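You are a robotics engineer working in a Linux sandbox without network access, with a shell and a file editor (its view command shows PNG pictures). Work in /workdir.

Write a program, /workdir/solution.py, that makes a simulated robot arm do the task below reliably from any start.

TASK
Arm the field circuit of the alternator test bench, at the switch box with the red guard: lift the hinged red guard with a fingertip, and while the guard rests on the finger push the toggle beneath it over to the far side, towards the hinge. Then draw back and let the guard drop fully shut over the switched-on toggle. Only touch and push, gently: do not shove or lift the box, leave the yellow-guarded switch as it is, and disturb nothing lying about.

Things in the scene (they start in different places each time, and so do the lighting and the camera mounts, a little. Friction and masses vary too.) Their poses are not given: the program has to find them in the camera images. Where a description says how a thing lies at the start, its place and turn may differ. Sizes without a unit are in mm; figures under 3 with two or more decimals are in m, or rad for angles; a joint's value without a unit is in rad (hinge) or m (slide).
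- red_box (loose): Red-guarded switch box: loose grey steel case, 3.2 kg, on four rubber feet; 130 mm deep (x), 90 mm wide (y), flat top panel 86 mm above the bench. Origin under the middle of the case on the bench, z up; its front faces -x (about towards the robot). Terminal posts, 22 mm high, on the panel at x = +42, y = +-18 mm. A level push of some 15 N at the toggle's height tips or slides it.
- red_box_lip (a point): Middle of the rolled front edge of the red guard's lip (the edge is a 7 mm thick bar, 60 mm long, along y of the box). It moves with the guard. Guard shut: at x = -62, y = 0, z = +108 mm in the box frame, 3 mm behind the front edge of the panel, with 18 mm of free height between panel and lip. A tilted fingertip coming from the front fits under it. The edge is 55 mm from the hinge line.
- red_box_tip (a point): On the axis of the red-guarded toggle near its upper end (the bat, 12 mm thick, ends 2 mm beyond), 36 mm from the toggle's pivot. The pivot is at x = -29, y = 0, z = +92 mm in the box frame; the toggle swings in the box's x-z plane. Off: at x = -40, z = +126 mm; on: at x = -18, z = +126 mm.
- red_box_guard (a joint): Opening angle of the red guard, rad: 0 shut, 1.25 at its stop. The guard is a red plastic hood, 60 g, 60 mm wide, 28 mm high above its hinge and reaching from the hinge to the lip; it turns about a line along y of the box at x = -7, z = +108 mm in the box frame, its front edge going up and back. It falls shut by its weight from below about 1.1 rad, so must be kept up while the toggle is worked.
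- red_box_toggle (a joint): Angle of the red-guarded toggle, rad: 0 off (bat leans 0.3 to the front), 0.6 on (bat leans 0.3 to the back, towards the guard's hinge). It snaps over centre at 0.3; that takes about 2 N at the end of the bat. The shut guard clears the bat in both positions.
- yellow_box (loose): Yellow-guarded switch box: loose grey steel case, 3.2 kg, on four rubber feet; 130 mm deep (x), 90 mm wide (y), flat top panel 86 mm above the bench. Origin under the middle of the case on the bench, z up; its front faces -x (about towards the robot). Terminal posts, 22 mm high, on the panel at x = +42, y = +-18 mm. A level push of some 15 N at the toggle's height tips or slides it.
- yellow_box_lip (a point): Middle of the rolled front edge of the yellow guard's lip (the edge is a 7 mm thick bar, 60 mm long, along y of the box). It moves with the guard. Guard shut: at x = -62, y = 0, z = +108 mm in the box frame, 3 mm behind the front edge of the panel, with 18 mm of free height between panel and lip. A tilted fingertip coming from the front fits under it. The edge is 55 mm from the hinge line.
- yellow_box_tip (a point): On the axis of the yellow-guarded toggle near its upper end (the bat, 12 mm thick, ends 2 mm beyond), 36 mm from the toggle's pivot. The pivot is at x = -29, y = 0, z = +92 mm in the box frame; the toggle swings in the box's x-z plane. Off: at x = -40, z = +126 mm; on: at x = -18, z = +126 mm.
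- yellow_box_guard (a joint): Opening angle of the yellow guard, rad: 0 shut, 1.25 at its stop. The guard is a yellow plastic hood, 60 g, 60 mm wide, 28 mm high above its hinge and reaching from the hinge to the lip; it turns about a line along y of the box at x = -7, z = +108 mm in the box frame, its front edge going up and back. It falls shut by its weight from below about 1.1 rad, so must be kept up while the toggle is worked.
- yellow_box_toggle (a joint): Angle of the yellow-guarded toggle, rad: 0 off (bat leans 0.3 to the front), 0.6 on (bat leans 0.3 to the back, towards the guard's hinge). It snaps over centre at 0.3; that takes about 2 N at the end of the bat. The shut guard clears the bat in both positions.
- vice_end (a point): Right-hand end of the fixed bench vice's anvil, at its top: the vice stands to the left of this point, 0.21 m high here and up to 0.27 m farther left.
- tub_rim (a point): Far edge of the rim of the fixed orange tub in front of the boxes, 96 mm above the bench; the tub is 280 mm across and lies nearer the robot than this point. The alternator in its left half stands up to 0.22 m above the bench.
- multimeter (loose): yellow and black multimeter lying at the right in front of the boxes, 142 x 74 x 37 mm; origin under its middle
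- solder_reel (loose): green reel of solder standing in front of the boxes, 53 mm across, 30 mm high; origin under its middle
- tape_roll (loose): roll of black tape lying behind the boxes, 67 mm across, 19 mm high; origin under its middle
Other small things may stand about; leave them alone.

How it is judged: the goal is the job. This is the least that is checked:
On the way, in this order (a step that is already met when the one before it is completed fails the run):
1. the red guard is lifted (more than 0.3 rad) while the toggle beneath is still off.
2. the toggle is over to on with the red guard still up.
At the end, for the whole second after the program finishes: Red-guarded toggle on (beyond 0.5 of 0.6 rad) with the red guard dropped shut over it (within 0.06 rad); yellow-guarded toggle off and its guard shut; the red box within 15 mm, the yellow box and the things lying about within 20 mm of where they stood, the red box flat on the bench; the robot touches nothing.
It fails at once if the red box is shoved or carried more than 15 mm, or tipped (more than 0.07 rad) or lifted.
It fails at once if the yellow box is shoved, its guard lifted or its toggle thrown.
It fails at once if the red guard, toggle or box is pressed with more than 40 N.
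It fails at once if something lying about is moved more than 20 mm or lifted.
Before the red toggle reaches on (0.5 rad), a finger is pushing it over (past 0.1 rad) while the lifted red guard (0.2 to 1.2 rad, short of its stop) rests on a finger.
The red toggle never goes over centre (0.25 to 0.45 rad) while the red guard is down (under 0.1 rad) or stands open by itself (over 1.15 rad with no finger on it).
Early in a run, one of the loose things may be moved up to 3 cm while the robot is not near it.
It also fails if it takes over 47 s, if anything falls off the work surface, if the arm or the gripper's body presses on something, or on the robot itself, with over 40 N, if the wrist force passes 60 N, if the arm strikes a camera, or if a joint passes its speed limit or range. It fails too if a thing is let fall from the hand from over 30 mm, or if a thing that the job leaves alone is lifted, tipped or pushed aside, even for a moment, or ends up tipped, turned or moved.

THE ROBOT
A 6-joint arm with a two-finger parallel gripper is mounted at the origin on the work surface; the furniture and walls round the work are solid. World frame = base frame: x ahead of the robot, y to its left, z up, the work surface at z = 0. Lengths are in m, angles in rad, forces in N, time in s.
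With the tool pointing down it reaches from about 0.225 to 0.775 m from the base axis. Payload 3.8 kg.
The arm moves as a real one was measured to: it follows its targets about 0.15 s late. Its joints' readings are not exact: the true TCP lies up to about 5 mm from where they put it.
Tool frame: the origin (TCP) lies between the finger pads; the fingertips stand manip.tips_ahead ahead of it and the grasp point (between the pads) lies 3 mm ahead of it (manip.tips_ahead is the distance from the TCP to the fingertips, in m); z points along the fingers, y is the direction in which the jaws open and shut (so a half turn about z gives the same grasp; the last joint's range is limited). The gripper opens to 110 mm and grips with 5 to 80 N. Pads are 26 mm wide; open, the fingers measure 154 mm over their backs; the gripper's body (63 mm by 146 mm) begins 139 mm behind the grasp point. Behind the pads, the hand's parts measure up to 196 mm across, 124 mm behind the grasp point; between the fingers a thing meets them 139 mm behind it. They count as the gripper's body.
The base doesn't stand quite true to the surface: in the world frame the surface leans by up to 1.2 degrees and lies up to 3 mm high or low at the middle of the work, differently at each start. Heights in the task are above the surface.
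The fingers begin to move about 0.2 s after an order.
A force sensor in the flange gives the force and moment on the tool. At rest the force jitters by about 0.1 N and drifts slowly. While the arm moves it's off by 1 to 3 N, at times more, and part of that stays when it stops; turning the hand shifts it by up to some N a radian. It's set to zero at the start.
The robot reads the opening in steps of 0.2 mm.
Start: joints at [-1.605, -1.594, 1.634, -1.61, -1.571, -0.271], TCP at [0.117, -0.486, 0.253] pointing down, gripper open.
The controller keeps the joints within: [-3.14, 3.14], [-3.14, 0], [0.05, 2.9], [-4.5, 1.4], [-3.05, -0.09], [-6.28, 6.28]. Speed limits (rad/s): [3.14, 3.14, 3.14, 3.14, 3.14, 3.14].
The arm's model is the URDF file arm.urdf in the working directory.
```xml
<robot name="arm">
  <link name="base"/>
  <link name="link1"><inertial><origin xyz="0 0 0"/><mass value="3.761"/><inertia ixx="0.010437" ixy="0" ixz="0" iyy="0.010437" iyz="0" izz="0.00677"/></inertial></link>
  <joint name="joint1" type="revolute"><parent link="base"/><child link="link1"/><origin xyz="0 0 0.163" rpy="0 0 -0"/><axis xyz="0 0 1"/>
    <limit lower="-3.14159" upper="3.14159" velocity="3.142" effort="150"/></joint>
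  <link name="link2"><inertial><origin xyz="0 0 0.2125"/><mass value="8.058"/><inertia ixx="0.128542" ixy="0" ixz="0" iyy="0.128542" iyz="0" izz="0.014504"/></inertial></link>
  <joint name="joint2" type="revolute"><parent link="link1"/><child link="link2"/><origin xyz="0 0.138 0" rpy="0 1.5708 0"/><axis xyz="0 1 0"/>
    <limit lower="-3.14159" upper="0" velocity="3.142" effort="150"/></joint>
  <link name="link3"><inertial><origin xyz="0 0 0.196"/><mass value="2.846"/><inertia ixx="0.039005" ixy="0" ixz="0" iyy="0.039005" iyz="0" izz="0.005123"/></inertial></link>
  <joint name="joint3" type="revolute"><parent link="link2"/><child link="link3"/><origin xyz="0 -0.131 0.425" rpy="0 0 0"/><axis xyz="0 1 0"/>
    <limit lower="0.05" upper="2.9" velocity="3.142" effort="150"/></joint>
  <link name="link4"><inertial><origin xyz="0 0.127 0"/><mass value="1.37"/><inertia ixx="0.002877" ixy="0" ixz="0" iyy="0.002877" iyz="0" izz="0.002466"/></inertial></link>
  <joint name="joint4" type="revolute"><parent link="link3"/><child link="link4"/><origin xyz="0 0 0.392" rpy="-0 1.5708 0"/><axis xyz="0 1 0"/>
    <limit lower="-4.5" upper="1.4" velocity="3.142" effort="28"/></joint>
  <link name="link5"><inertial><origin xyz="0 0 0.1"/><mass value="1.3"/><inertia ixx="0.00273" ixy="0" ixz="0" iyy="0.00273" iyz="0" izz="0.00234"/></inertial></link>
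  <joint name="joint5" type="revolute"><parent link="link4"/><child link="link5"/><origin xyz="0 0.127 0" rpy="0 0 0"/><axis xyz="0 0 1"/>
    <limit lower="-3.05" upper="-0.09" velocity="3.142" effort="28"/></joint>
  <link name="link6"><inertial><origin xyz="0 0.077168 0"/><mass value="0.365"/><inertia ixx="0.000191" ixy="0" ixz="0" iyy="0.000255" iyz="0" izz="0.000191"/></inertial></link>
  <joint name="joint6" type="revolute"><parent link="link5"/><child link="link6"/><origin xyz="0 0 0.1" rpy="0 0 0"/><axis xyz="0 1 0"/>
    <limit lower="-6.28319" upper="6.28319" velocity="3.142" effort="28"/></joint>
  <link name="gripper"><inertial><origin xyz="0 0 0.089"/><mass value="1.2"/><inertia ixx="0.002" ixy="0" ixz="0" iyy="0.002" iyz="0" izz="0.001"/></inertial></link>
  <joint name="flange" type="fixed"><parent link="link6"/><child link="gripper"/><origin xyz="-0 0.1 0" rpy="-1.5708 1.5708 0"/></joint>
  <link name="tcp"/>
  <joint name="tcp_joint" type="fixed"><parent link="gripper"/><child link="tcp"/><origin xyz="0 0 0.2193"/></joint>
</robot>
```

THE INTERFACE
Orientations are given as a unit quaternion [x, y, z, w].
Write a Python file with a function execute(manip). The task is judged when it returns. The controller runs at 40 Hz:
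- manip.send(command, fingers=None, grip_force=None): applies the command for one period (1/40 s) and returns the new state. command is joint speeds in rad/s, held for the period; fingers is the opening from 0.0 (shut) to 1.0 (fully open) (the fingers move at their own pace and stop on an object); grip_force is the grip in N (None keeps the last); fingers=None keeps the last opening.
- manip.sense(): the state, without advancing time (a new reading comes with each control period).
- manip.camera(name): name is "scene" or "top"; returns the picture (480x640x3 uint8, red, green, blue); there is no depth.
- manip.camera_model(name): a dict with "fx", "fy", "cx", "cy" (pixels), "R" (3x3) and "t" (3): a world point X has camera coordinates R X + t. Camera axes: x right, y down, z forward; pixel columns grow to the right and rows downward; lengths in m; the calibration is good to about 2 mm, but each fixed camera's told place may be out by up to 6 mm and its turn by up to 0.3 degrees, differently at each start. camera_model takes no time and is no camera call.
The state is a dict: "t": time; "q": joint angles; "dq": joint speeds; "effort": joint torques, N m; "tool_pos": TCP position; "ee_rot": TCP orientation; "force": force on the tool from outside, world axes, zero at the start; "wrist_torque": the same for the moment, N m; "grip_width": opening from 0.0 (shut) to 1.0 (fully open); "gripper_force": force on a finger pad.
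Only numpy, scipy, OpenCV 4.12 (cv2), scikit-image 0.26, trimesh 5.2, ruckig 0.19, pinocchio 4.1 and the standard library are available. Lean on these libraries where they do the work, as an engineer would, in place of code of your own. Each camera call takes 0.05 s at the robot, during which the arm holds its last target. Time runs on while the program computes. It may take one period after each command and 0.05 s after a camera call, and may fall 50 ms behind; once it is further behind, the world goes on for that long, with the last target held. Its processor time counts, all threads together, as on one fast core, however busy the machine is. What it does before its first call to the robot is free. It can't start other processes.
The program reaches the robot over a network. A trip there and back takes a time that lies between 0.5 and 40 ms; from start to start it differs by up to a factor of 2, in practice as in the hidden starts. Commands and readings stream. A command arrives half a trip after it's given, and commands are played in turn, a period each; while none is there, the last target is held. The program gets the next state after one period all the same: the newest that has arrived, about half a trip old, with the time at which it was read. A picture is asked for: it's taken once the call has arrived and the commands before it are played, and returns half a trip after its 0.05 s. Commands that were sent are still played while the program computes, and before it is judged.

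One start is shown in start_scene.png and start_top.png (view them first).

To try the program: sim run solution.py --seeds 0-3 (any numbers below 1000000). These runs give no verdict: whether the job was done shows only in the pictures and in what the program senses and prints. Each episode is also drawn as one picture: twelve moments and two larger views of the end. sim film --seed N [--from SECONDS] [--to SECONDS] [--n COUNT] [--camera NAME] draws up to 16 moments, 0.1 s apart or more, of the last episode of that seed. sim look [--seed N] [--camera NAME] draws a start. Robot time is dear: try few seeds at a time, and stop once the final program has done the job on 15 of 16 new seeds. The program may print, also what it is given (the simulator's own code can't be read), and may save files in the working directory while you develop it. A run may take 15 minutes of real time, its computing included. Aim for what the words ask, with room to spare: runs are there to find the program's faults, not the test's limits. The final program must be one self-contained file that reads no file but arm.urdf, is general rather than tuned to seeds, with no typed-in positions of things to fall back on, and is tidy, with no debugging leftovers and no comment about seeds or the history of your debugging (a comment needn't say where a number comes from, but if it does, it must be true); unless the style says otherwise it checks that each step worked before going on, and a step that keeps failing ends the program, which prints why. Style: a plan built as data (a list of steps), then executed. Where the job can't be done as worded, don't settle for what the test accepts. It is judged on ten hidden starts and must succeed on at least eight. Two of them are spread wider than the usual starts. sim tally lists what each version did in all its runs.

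View /workdir/start_scene.png

View /workdir/start_top.png

```bash
cd /workdir; ls -la; sim --help; sim run --help; sim look --help; sim film --help; nproc
```

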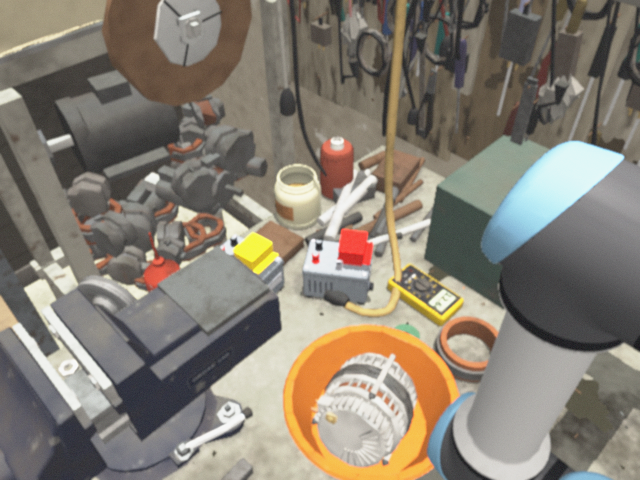

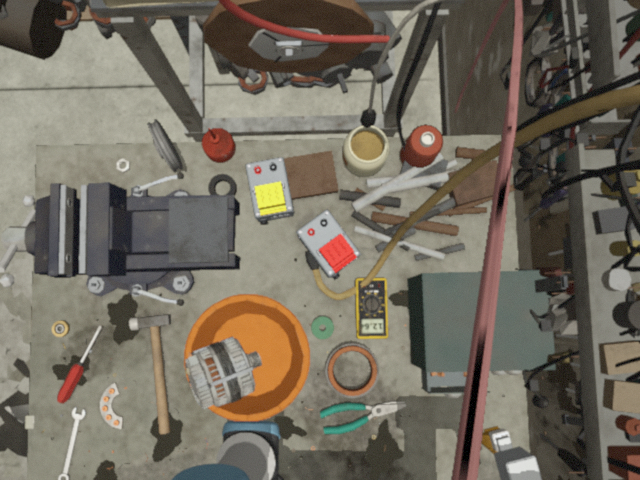

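```text
total 1024
drwxr-xr-x  3 agent agent   4096 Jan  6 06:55 .
drwxr-xr-x 23 root  root    4096 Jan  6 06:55 ..
-rw-r--r--  1 agent agent   2853 Jan  1  1970 arm.urdf
drwxr-xr-x  2 agent agent   4096 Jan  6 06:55 pics
-rw-r--r--  1 agent agent 511050 Jan  1  1970 start_scene.png
-rw-r--r--  1 agent agent 519299 Jan  1  1970 start_top.png
usage: sim [-h] {run,look,film,tally} ...

positional arguments:
  {run,look,film,tally}

options:
  -h, --help            show this help message and exit
usage: sim run [-h] [--seeds SEEDS] [--film] program

positional arguments:
  program

options:
  -h, --help     show this help message and exit
  --seeds SEEDS
  --film
usage: sim look [-h] [--seed SEED] [--camera CAMERA]

options:
  -h, --help       show this help message and exit
  --seed SEED
  --camera CAMERA
usage: sim film [-h] [--seed SEED] [--from START] [--to STOP] [--n N]
                [--camera CAMERA]

options:
  -h, --help       show this help message and exit
  --seed SEED
  --from START
  --to STOP
  --n N
  --camera CAMERA
4
```

```bash
cd /workdir; cat > grab.py <<'E'
import numpy as np, cv2, pickle, time, os
def execute(manip):
    d={}
    for n in ("scene","top"):
        d[n]=[manip.camera(n) for _ in range(3)]; d[n+"_m"]=manip.camera_model(n)
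    d["s"]=manip.sense(); d["tips"]=manip.tips_ahead
    os.makedirs("data",exist_ok=True)
    k=len(os.listdir("data"))
    pickle.dump(d,open(f"data/g{time.time_ns()}.pkl","wb"))
    print(d["scene_m"],d["top_m"],d["s"],d["tips"],[a for a in dir(manip) if a[0]!='_'])
E
time sim run grab.py --seeds 0-1; ls data pics; time sim look --seed 2; sim tally
```

```text
seed 0: ran (1.63 s)
  peaks (forces smoothed over 0.04 s; joint_speed as a share of its limit): {'wrist_N': 0.03, 'joint_speed': 0.0}
  printed:
    {'fx': 547.5558515618858, 'fy': 547.5558515618858, 'cx': 322.4366274764003, 'cy': 242.09421530848283, 'R': array([[-0.72635014, -0.6868228 , -0.02626639],
           [-0.48473106,  0.53897257, -0.68887181],
           [ 0.48728973, -0.48763   , -0.72440714]]), 't': array([0.30347126, 0.45980103, 0.76661869])} {'fx': 611.2298574676893, 'fy': 611.2298574676893, 'cx': 311.6041500586226, 'cy': 242.60484661243336, 'R': array([[ 0.00264378, -0.9999549 , -0.00912224],
           [-0.99206612, -0.00147613, -0.12570857],
           [ 0.12568943,  0.00938221, -0.99202527]]), 't': array([-0.13267626,  0.61326263,  1.38368638])} {'t': 0.3333, 'q': array([-1.605264, -1.594296,  1.6338  , -1.610304, -1.570776, -0.271272]), 'dq': array([-4.83001523e-04,  3.68661671e-04, -3.49603514e-04,  1.32039165e-03,
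            2.70601323e-04, -1.27822262e-05]), 'effort': array([-1.48062344e-01, -2.30425507e+01, -2.45786141e+01, -2.80343493e+00,
            1.04139614e-02, -1.83851318e-02]), 'tool_pos': array([ 0.1173268 , -0.48604077,  0.25310148]), 'ee_rot': array([6.18628588e-01, 7.85683568e-01, 4.52717163e-06, 9.28291299e-06]), 'force': array([-0.03970471,  0.20113204, -0.17215317]), 'wrist_torque': array([ 0.00096825, -0.00428528,  0.00013885]), 'gripper_force': 0.0, 'grip_width': 1.0005067873303168} 0.022 ['PlanningError', 'camera', 'camera_model', 'send', 'sense', 'tips_ahead']
seed 1: ran (1.62 s)
  peaks (forces smoothed over 0.04 s; joint_speed as a share of its limit): {'wrist_N': 0.03, 'joint_speed': 0.0}
  printed:
    {'fx': 547.5558515618858, 'fy': 547.5558515618858, 'cx': 322.4366274764003, 'cy': 242.09421530848283, 'R': array([[-0.68773937, -0.72591584,  0.00779496],
           [-0.52976465,  0.49450464, -0.6890679 ],
           [ 0.49635066, -0.47802862, -0.72465486]]), 't': array([0.3259095 , 0.48103169, 0.76321458])} {'fx': 611.2298574676893, 'fy': 611.2298574676893, 'cx': 311.6041500586226, 'cy': 242.60484661243336, 'R': array([[-0.01913099, -0.99979821,  0.00612676],
           [-0.99618978,  0.01853972, -0.0852185 ],
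           [ 0.08508772, -0.00773373, -0.99634345]]), 't': array([-0.13778777,  0.58181023,  1.39813309])} {'t': 0.325, 'q': array([-1.605324, -1.594284,  1.633788, -1.610292, -1.5708  , -0.271284]), 'dq': array([ 4.52493899e-04, -2.57805517e-04, -4.84473508e-04, -1.93836584e-04,
            6.19099938e-05,  2.97291324e-04]), 'effort': array([ 4.54143186e-01, -2.36005080e+01, -2.45202638e+01, -2.80566057e+00,
            6.31425341e-02, -2.04827162e-02]), 'tool_pos': array([ 0.11728993, -0.48604881,  0.2531004 ]), 'ee_rot': array([ 6.18647445e-01,  7.85668721e-01,  2.27229586e-06, -3.94254471e-06]), 'force': array([-0.02402105,  0.09130235,  0.01230775]), 'wrist_torque': array([-0.00018769, -0.00184504, -0.00155894]), 'gripper_force': 0.0, 'grip_width': 1.0005067873303168} 0.022 ['PlanningError', 'camera', 'camera_model', 'send', 'sense', 'tips_ahead']
2 run
data:
g1799218543210312064.pkl
g1799218543225827702.pkl

pics:
picture: /workdir/pics/look_1.png
version 1, grab.py: 2 runs, on seeds 0-1; peak wrist force 0 N, highest fall 0 mm, largest shift of a thing to be left alone 0 mm
The program as it stands hasn't run.

real	0m11.675s
user	0m0.035s
sys	0m0.008s

real	0m3.922s
user	0m0.041s
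sys	0m0.005s
```

```bash
cd /workdir; sed -i '/print(/d' grab.py; sim run grab.py --seeds 2-11 | grep -c ran; ls data; cat > v.py <<'E'
import pickle,glob,cv2,numpy as np
D=[pickle.load(open(f,'rb')) for f in sorted(glob.glob('data/g*.pkl'))]
for n,(x0,y0,w,h) in (("top",(180,90,280,230)),("scene",(180,140,280,230))):
    T=[cv2.resize(d[n][0][y0:y0+h,x0:x0+w,::-1],None,fx=1.7,fy=1.7,interpolation=cv2.INTER_CUBIC) for d in D]
    cv2.imwrite(f'pics/m_{n}.png',np.vstack([np.hstack(T[i:i+4]) for i in range(0,12,4)]))
for d in D:
    print(*[np.round(-d[n+'_m']['R'].T@d[n+'_m']['t'],3) for n in('top','scene')], np.std(d['top'][0].astype(float)-d['top'][1]))
E
python3 v.py
```

View /workdir/pics/m_top.png

View /workdir/pics/m_scene.png

```text
10
g1799218543210312064.pkl
g1799218543225827702.pkl
g1799218567438416357.pkl
g1799218569449177444.pkl
g1799218569636717084.pkl
g1799218570169261027.pkl
g1799218577657076196.pkl
g1799218579895683403.pkl
g1799218580094056850.pkl
g1799218580119424204.pkl
g1799218585283004533.pkl
g1799218586439140741.pkl
[ 0.458 -0.138  1.443] [0.1   0.364 0.882] 3.2250448476332845
[ 0.435 -0.145  1.449] [0.07  0.334 0.88 ] 3.015476602106039
[ 0.415 -0.167  1.469] [0.062 0.332 0.885] 3.09764728708461
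[ 0.453 -0.136  1.442] [0.091 0.37  0.903] 3.211047452109917
[ 0.407 -0.156  1.459] [0.057 0.351 0.875] 3.1432312298170237
[ 0.411 -0.166  1.467] [0.077 0.357 0.881] 3.3776399103967973
[ 0.439 -0.165  1.473] [0.1   0.369 0.908] 3.358390915121532
[ 0.428 -0.135  1.467] [0.078 0.383 0.875] 3.2598404767767564
[ 0.422 -0.154  1.438] [0.047 0.337 0.873] 3.6170999108904196
[ 0.42  -0.132  1.461] [0.061 0.365 0.895] 3.1746802492556774
[ 0.443 -0.156  1.475] [0.068 0.359 0.883] 2.9452895015417377
[ 0.4   -0.133  1.435] [0.05  0.374 0.882] 3.1506524500232547
```

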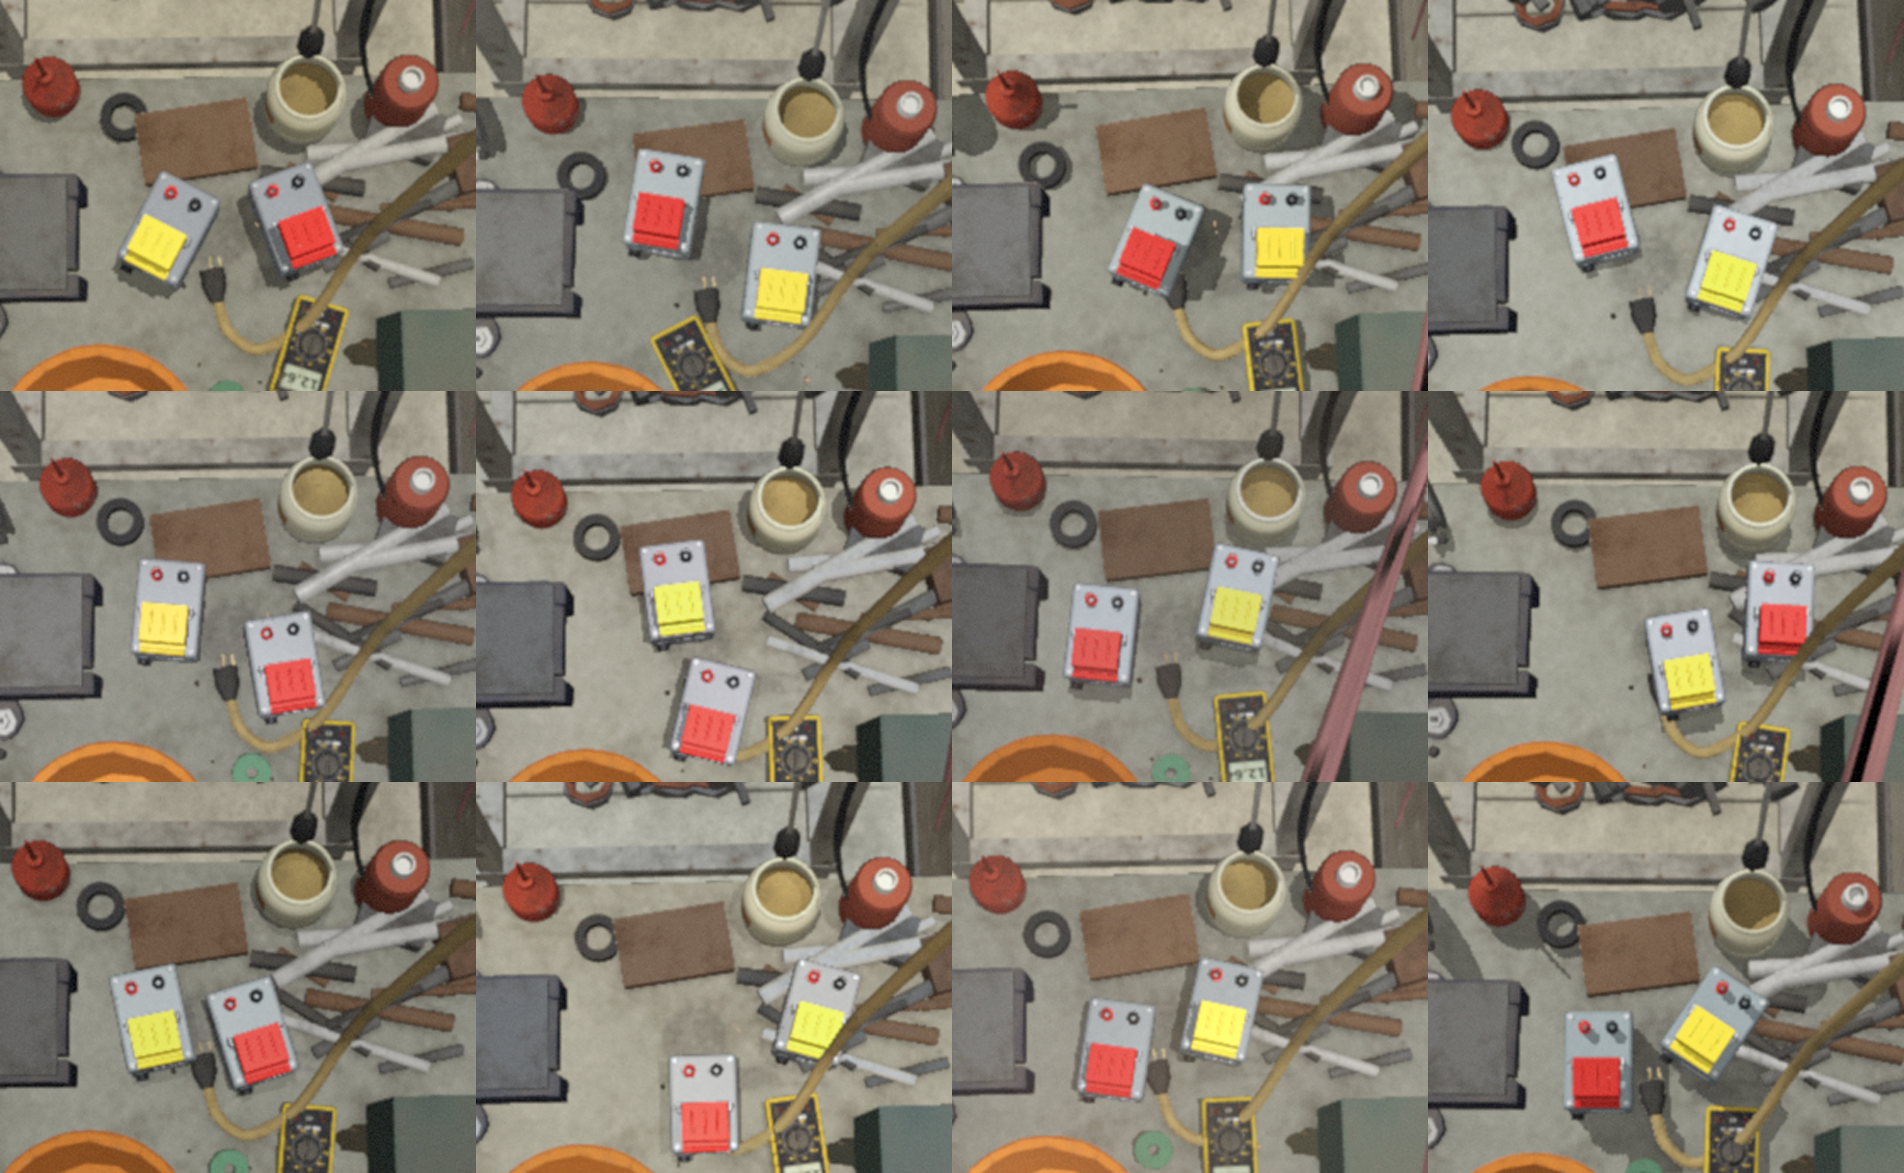

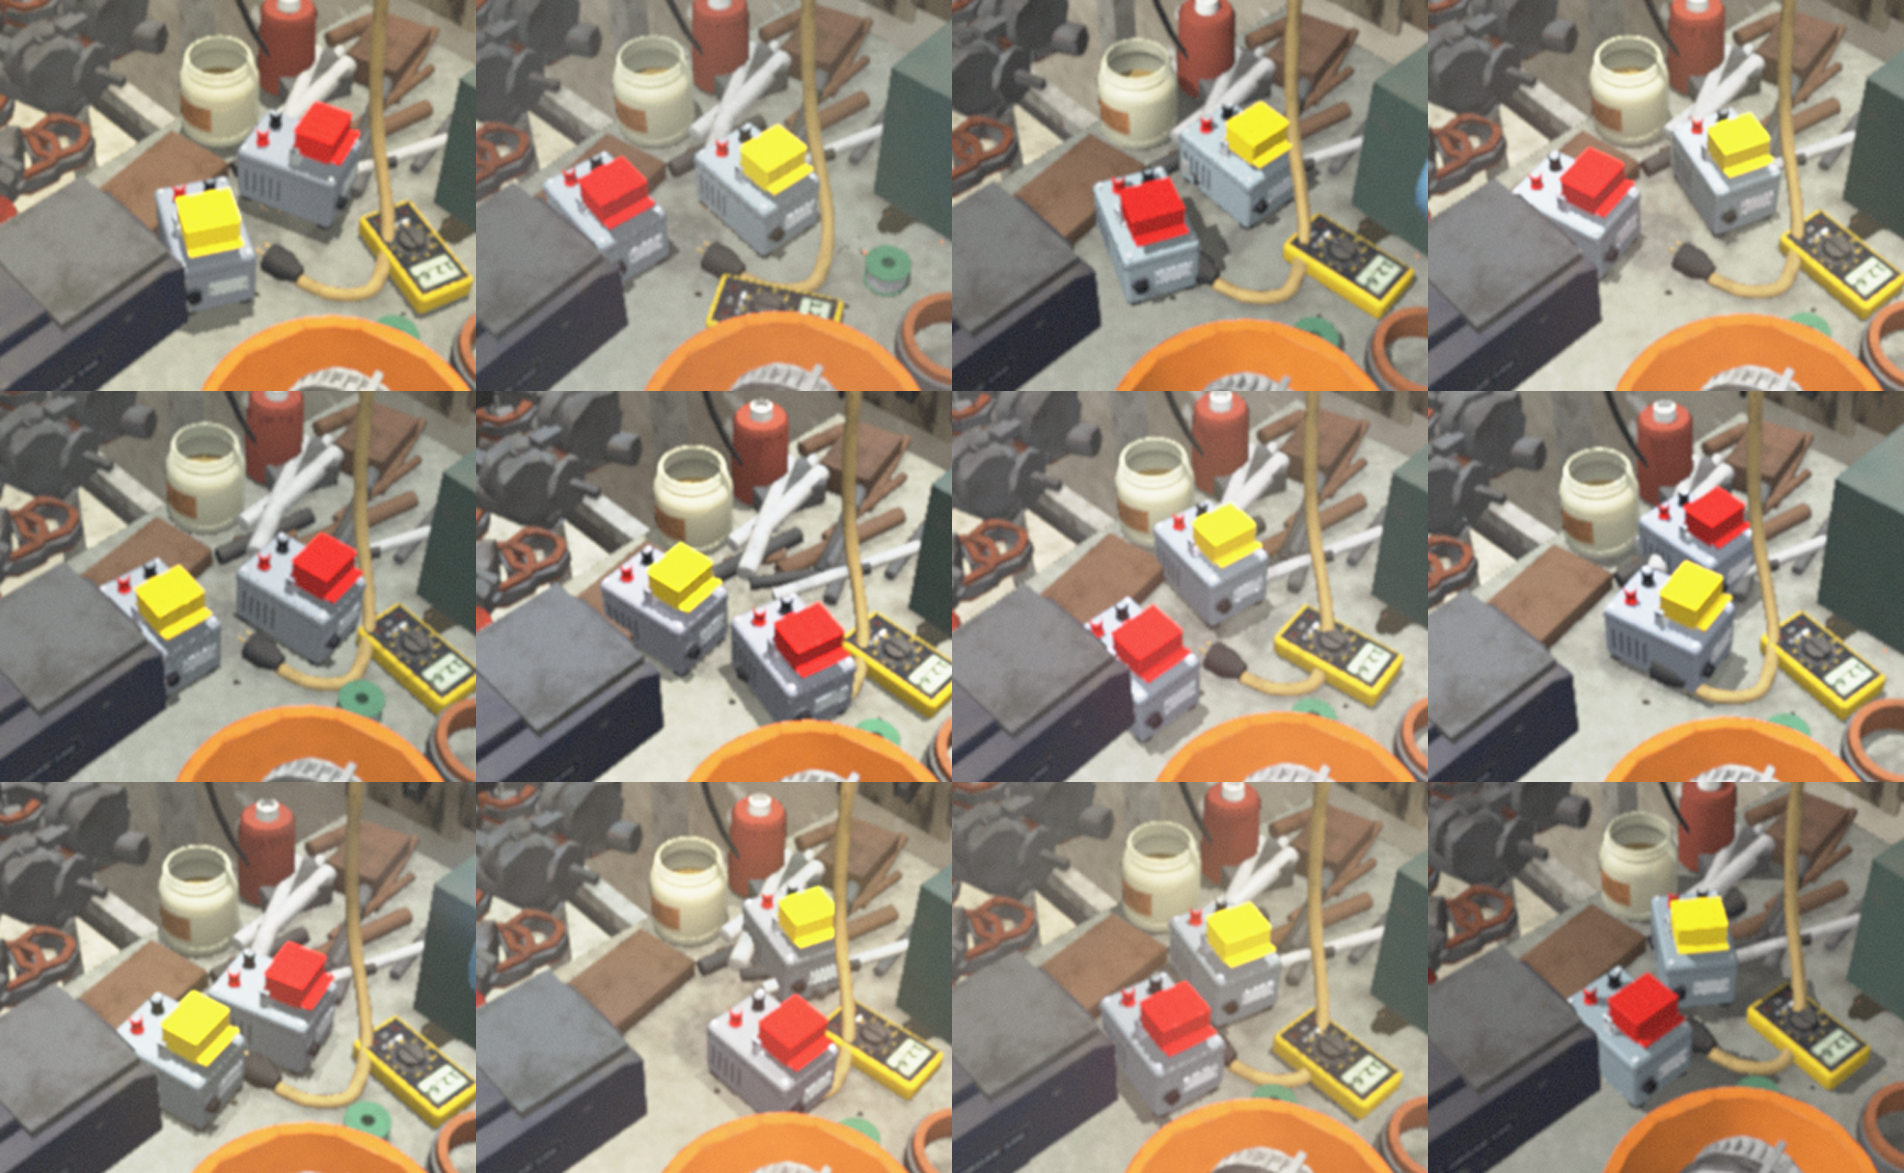

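```bash
cd /workdir; cat > v2.py <<'E'
import pickle,glob,cv2,numpy as np
D=[pickle.load(open(f,'rb')) for f in sorted(glob.glob('data/g*.pkl'))]
rows=[]
for n in ("top","scene"):
    T=[]
    for k in (0,2,5,11):
        im=np.mean(D[k][n],0); r=im[...,0]-im[...,1:].max(2)
        r=cv2.GaussianBlur(r,(0,0),5); r[330:]=0; r[:150]=0
        y,x=np.unravel_index(r.argmax(),r.shape)
        T.append(cv2.resize(im[y-45:y+45,x-40:x+40,::-1].astype(np.uint8),None,fx=6,fy=6,interpolation=cv2.INTER_CUBIC))
    rows.append(np.hstack(T))
cv2.imwrite('pics/z.png',np.vstack(rows))
E
python3 v2.py
```

View /workdir/pics/z.png

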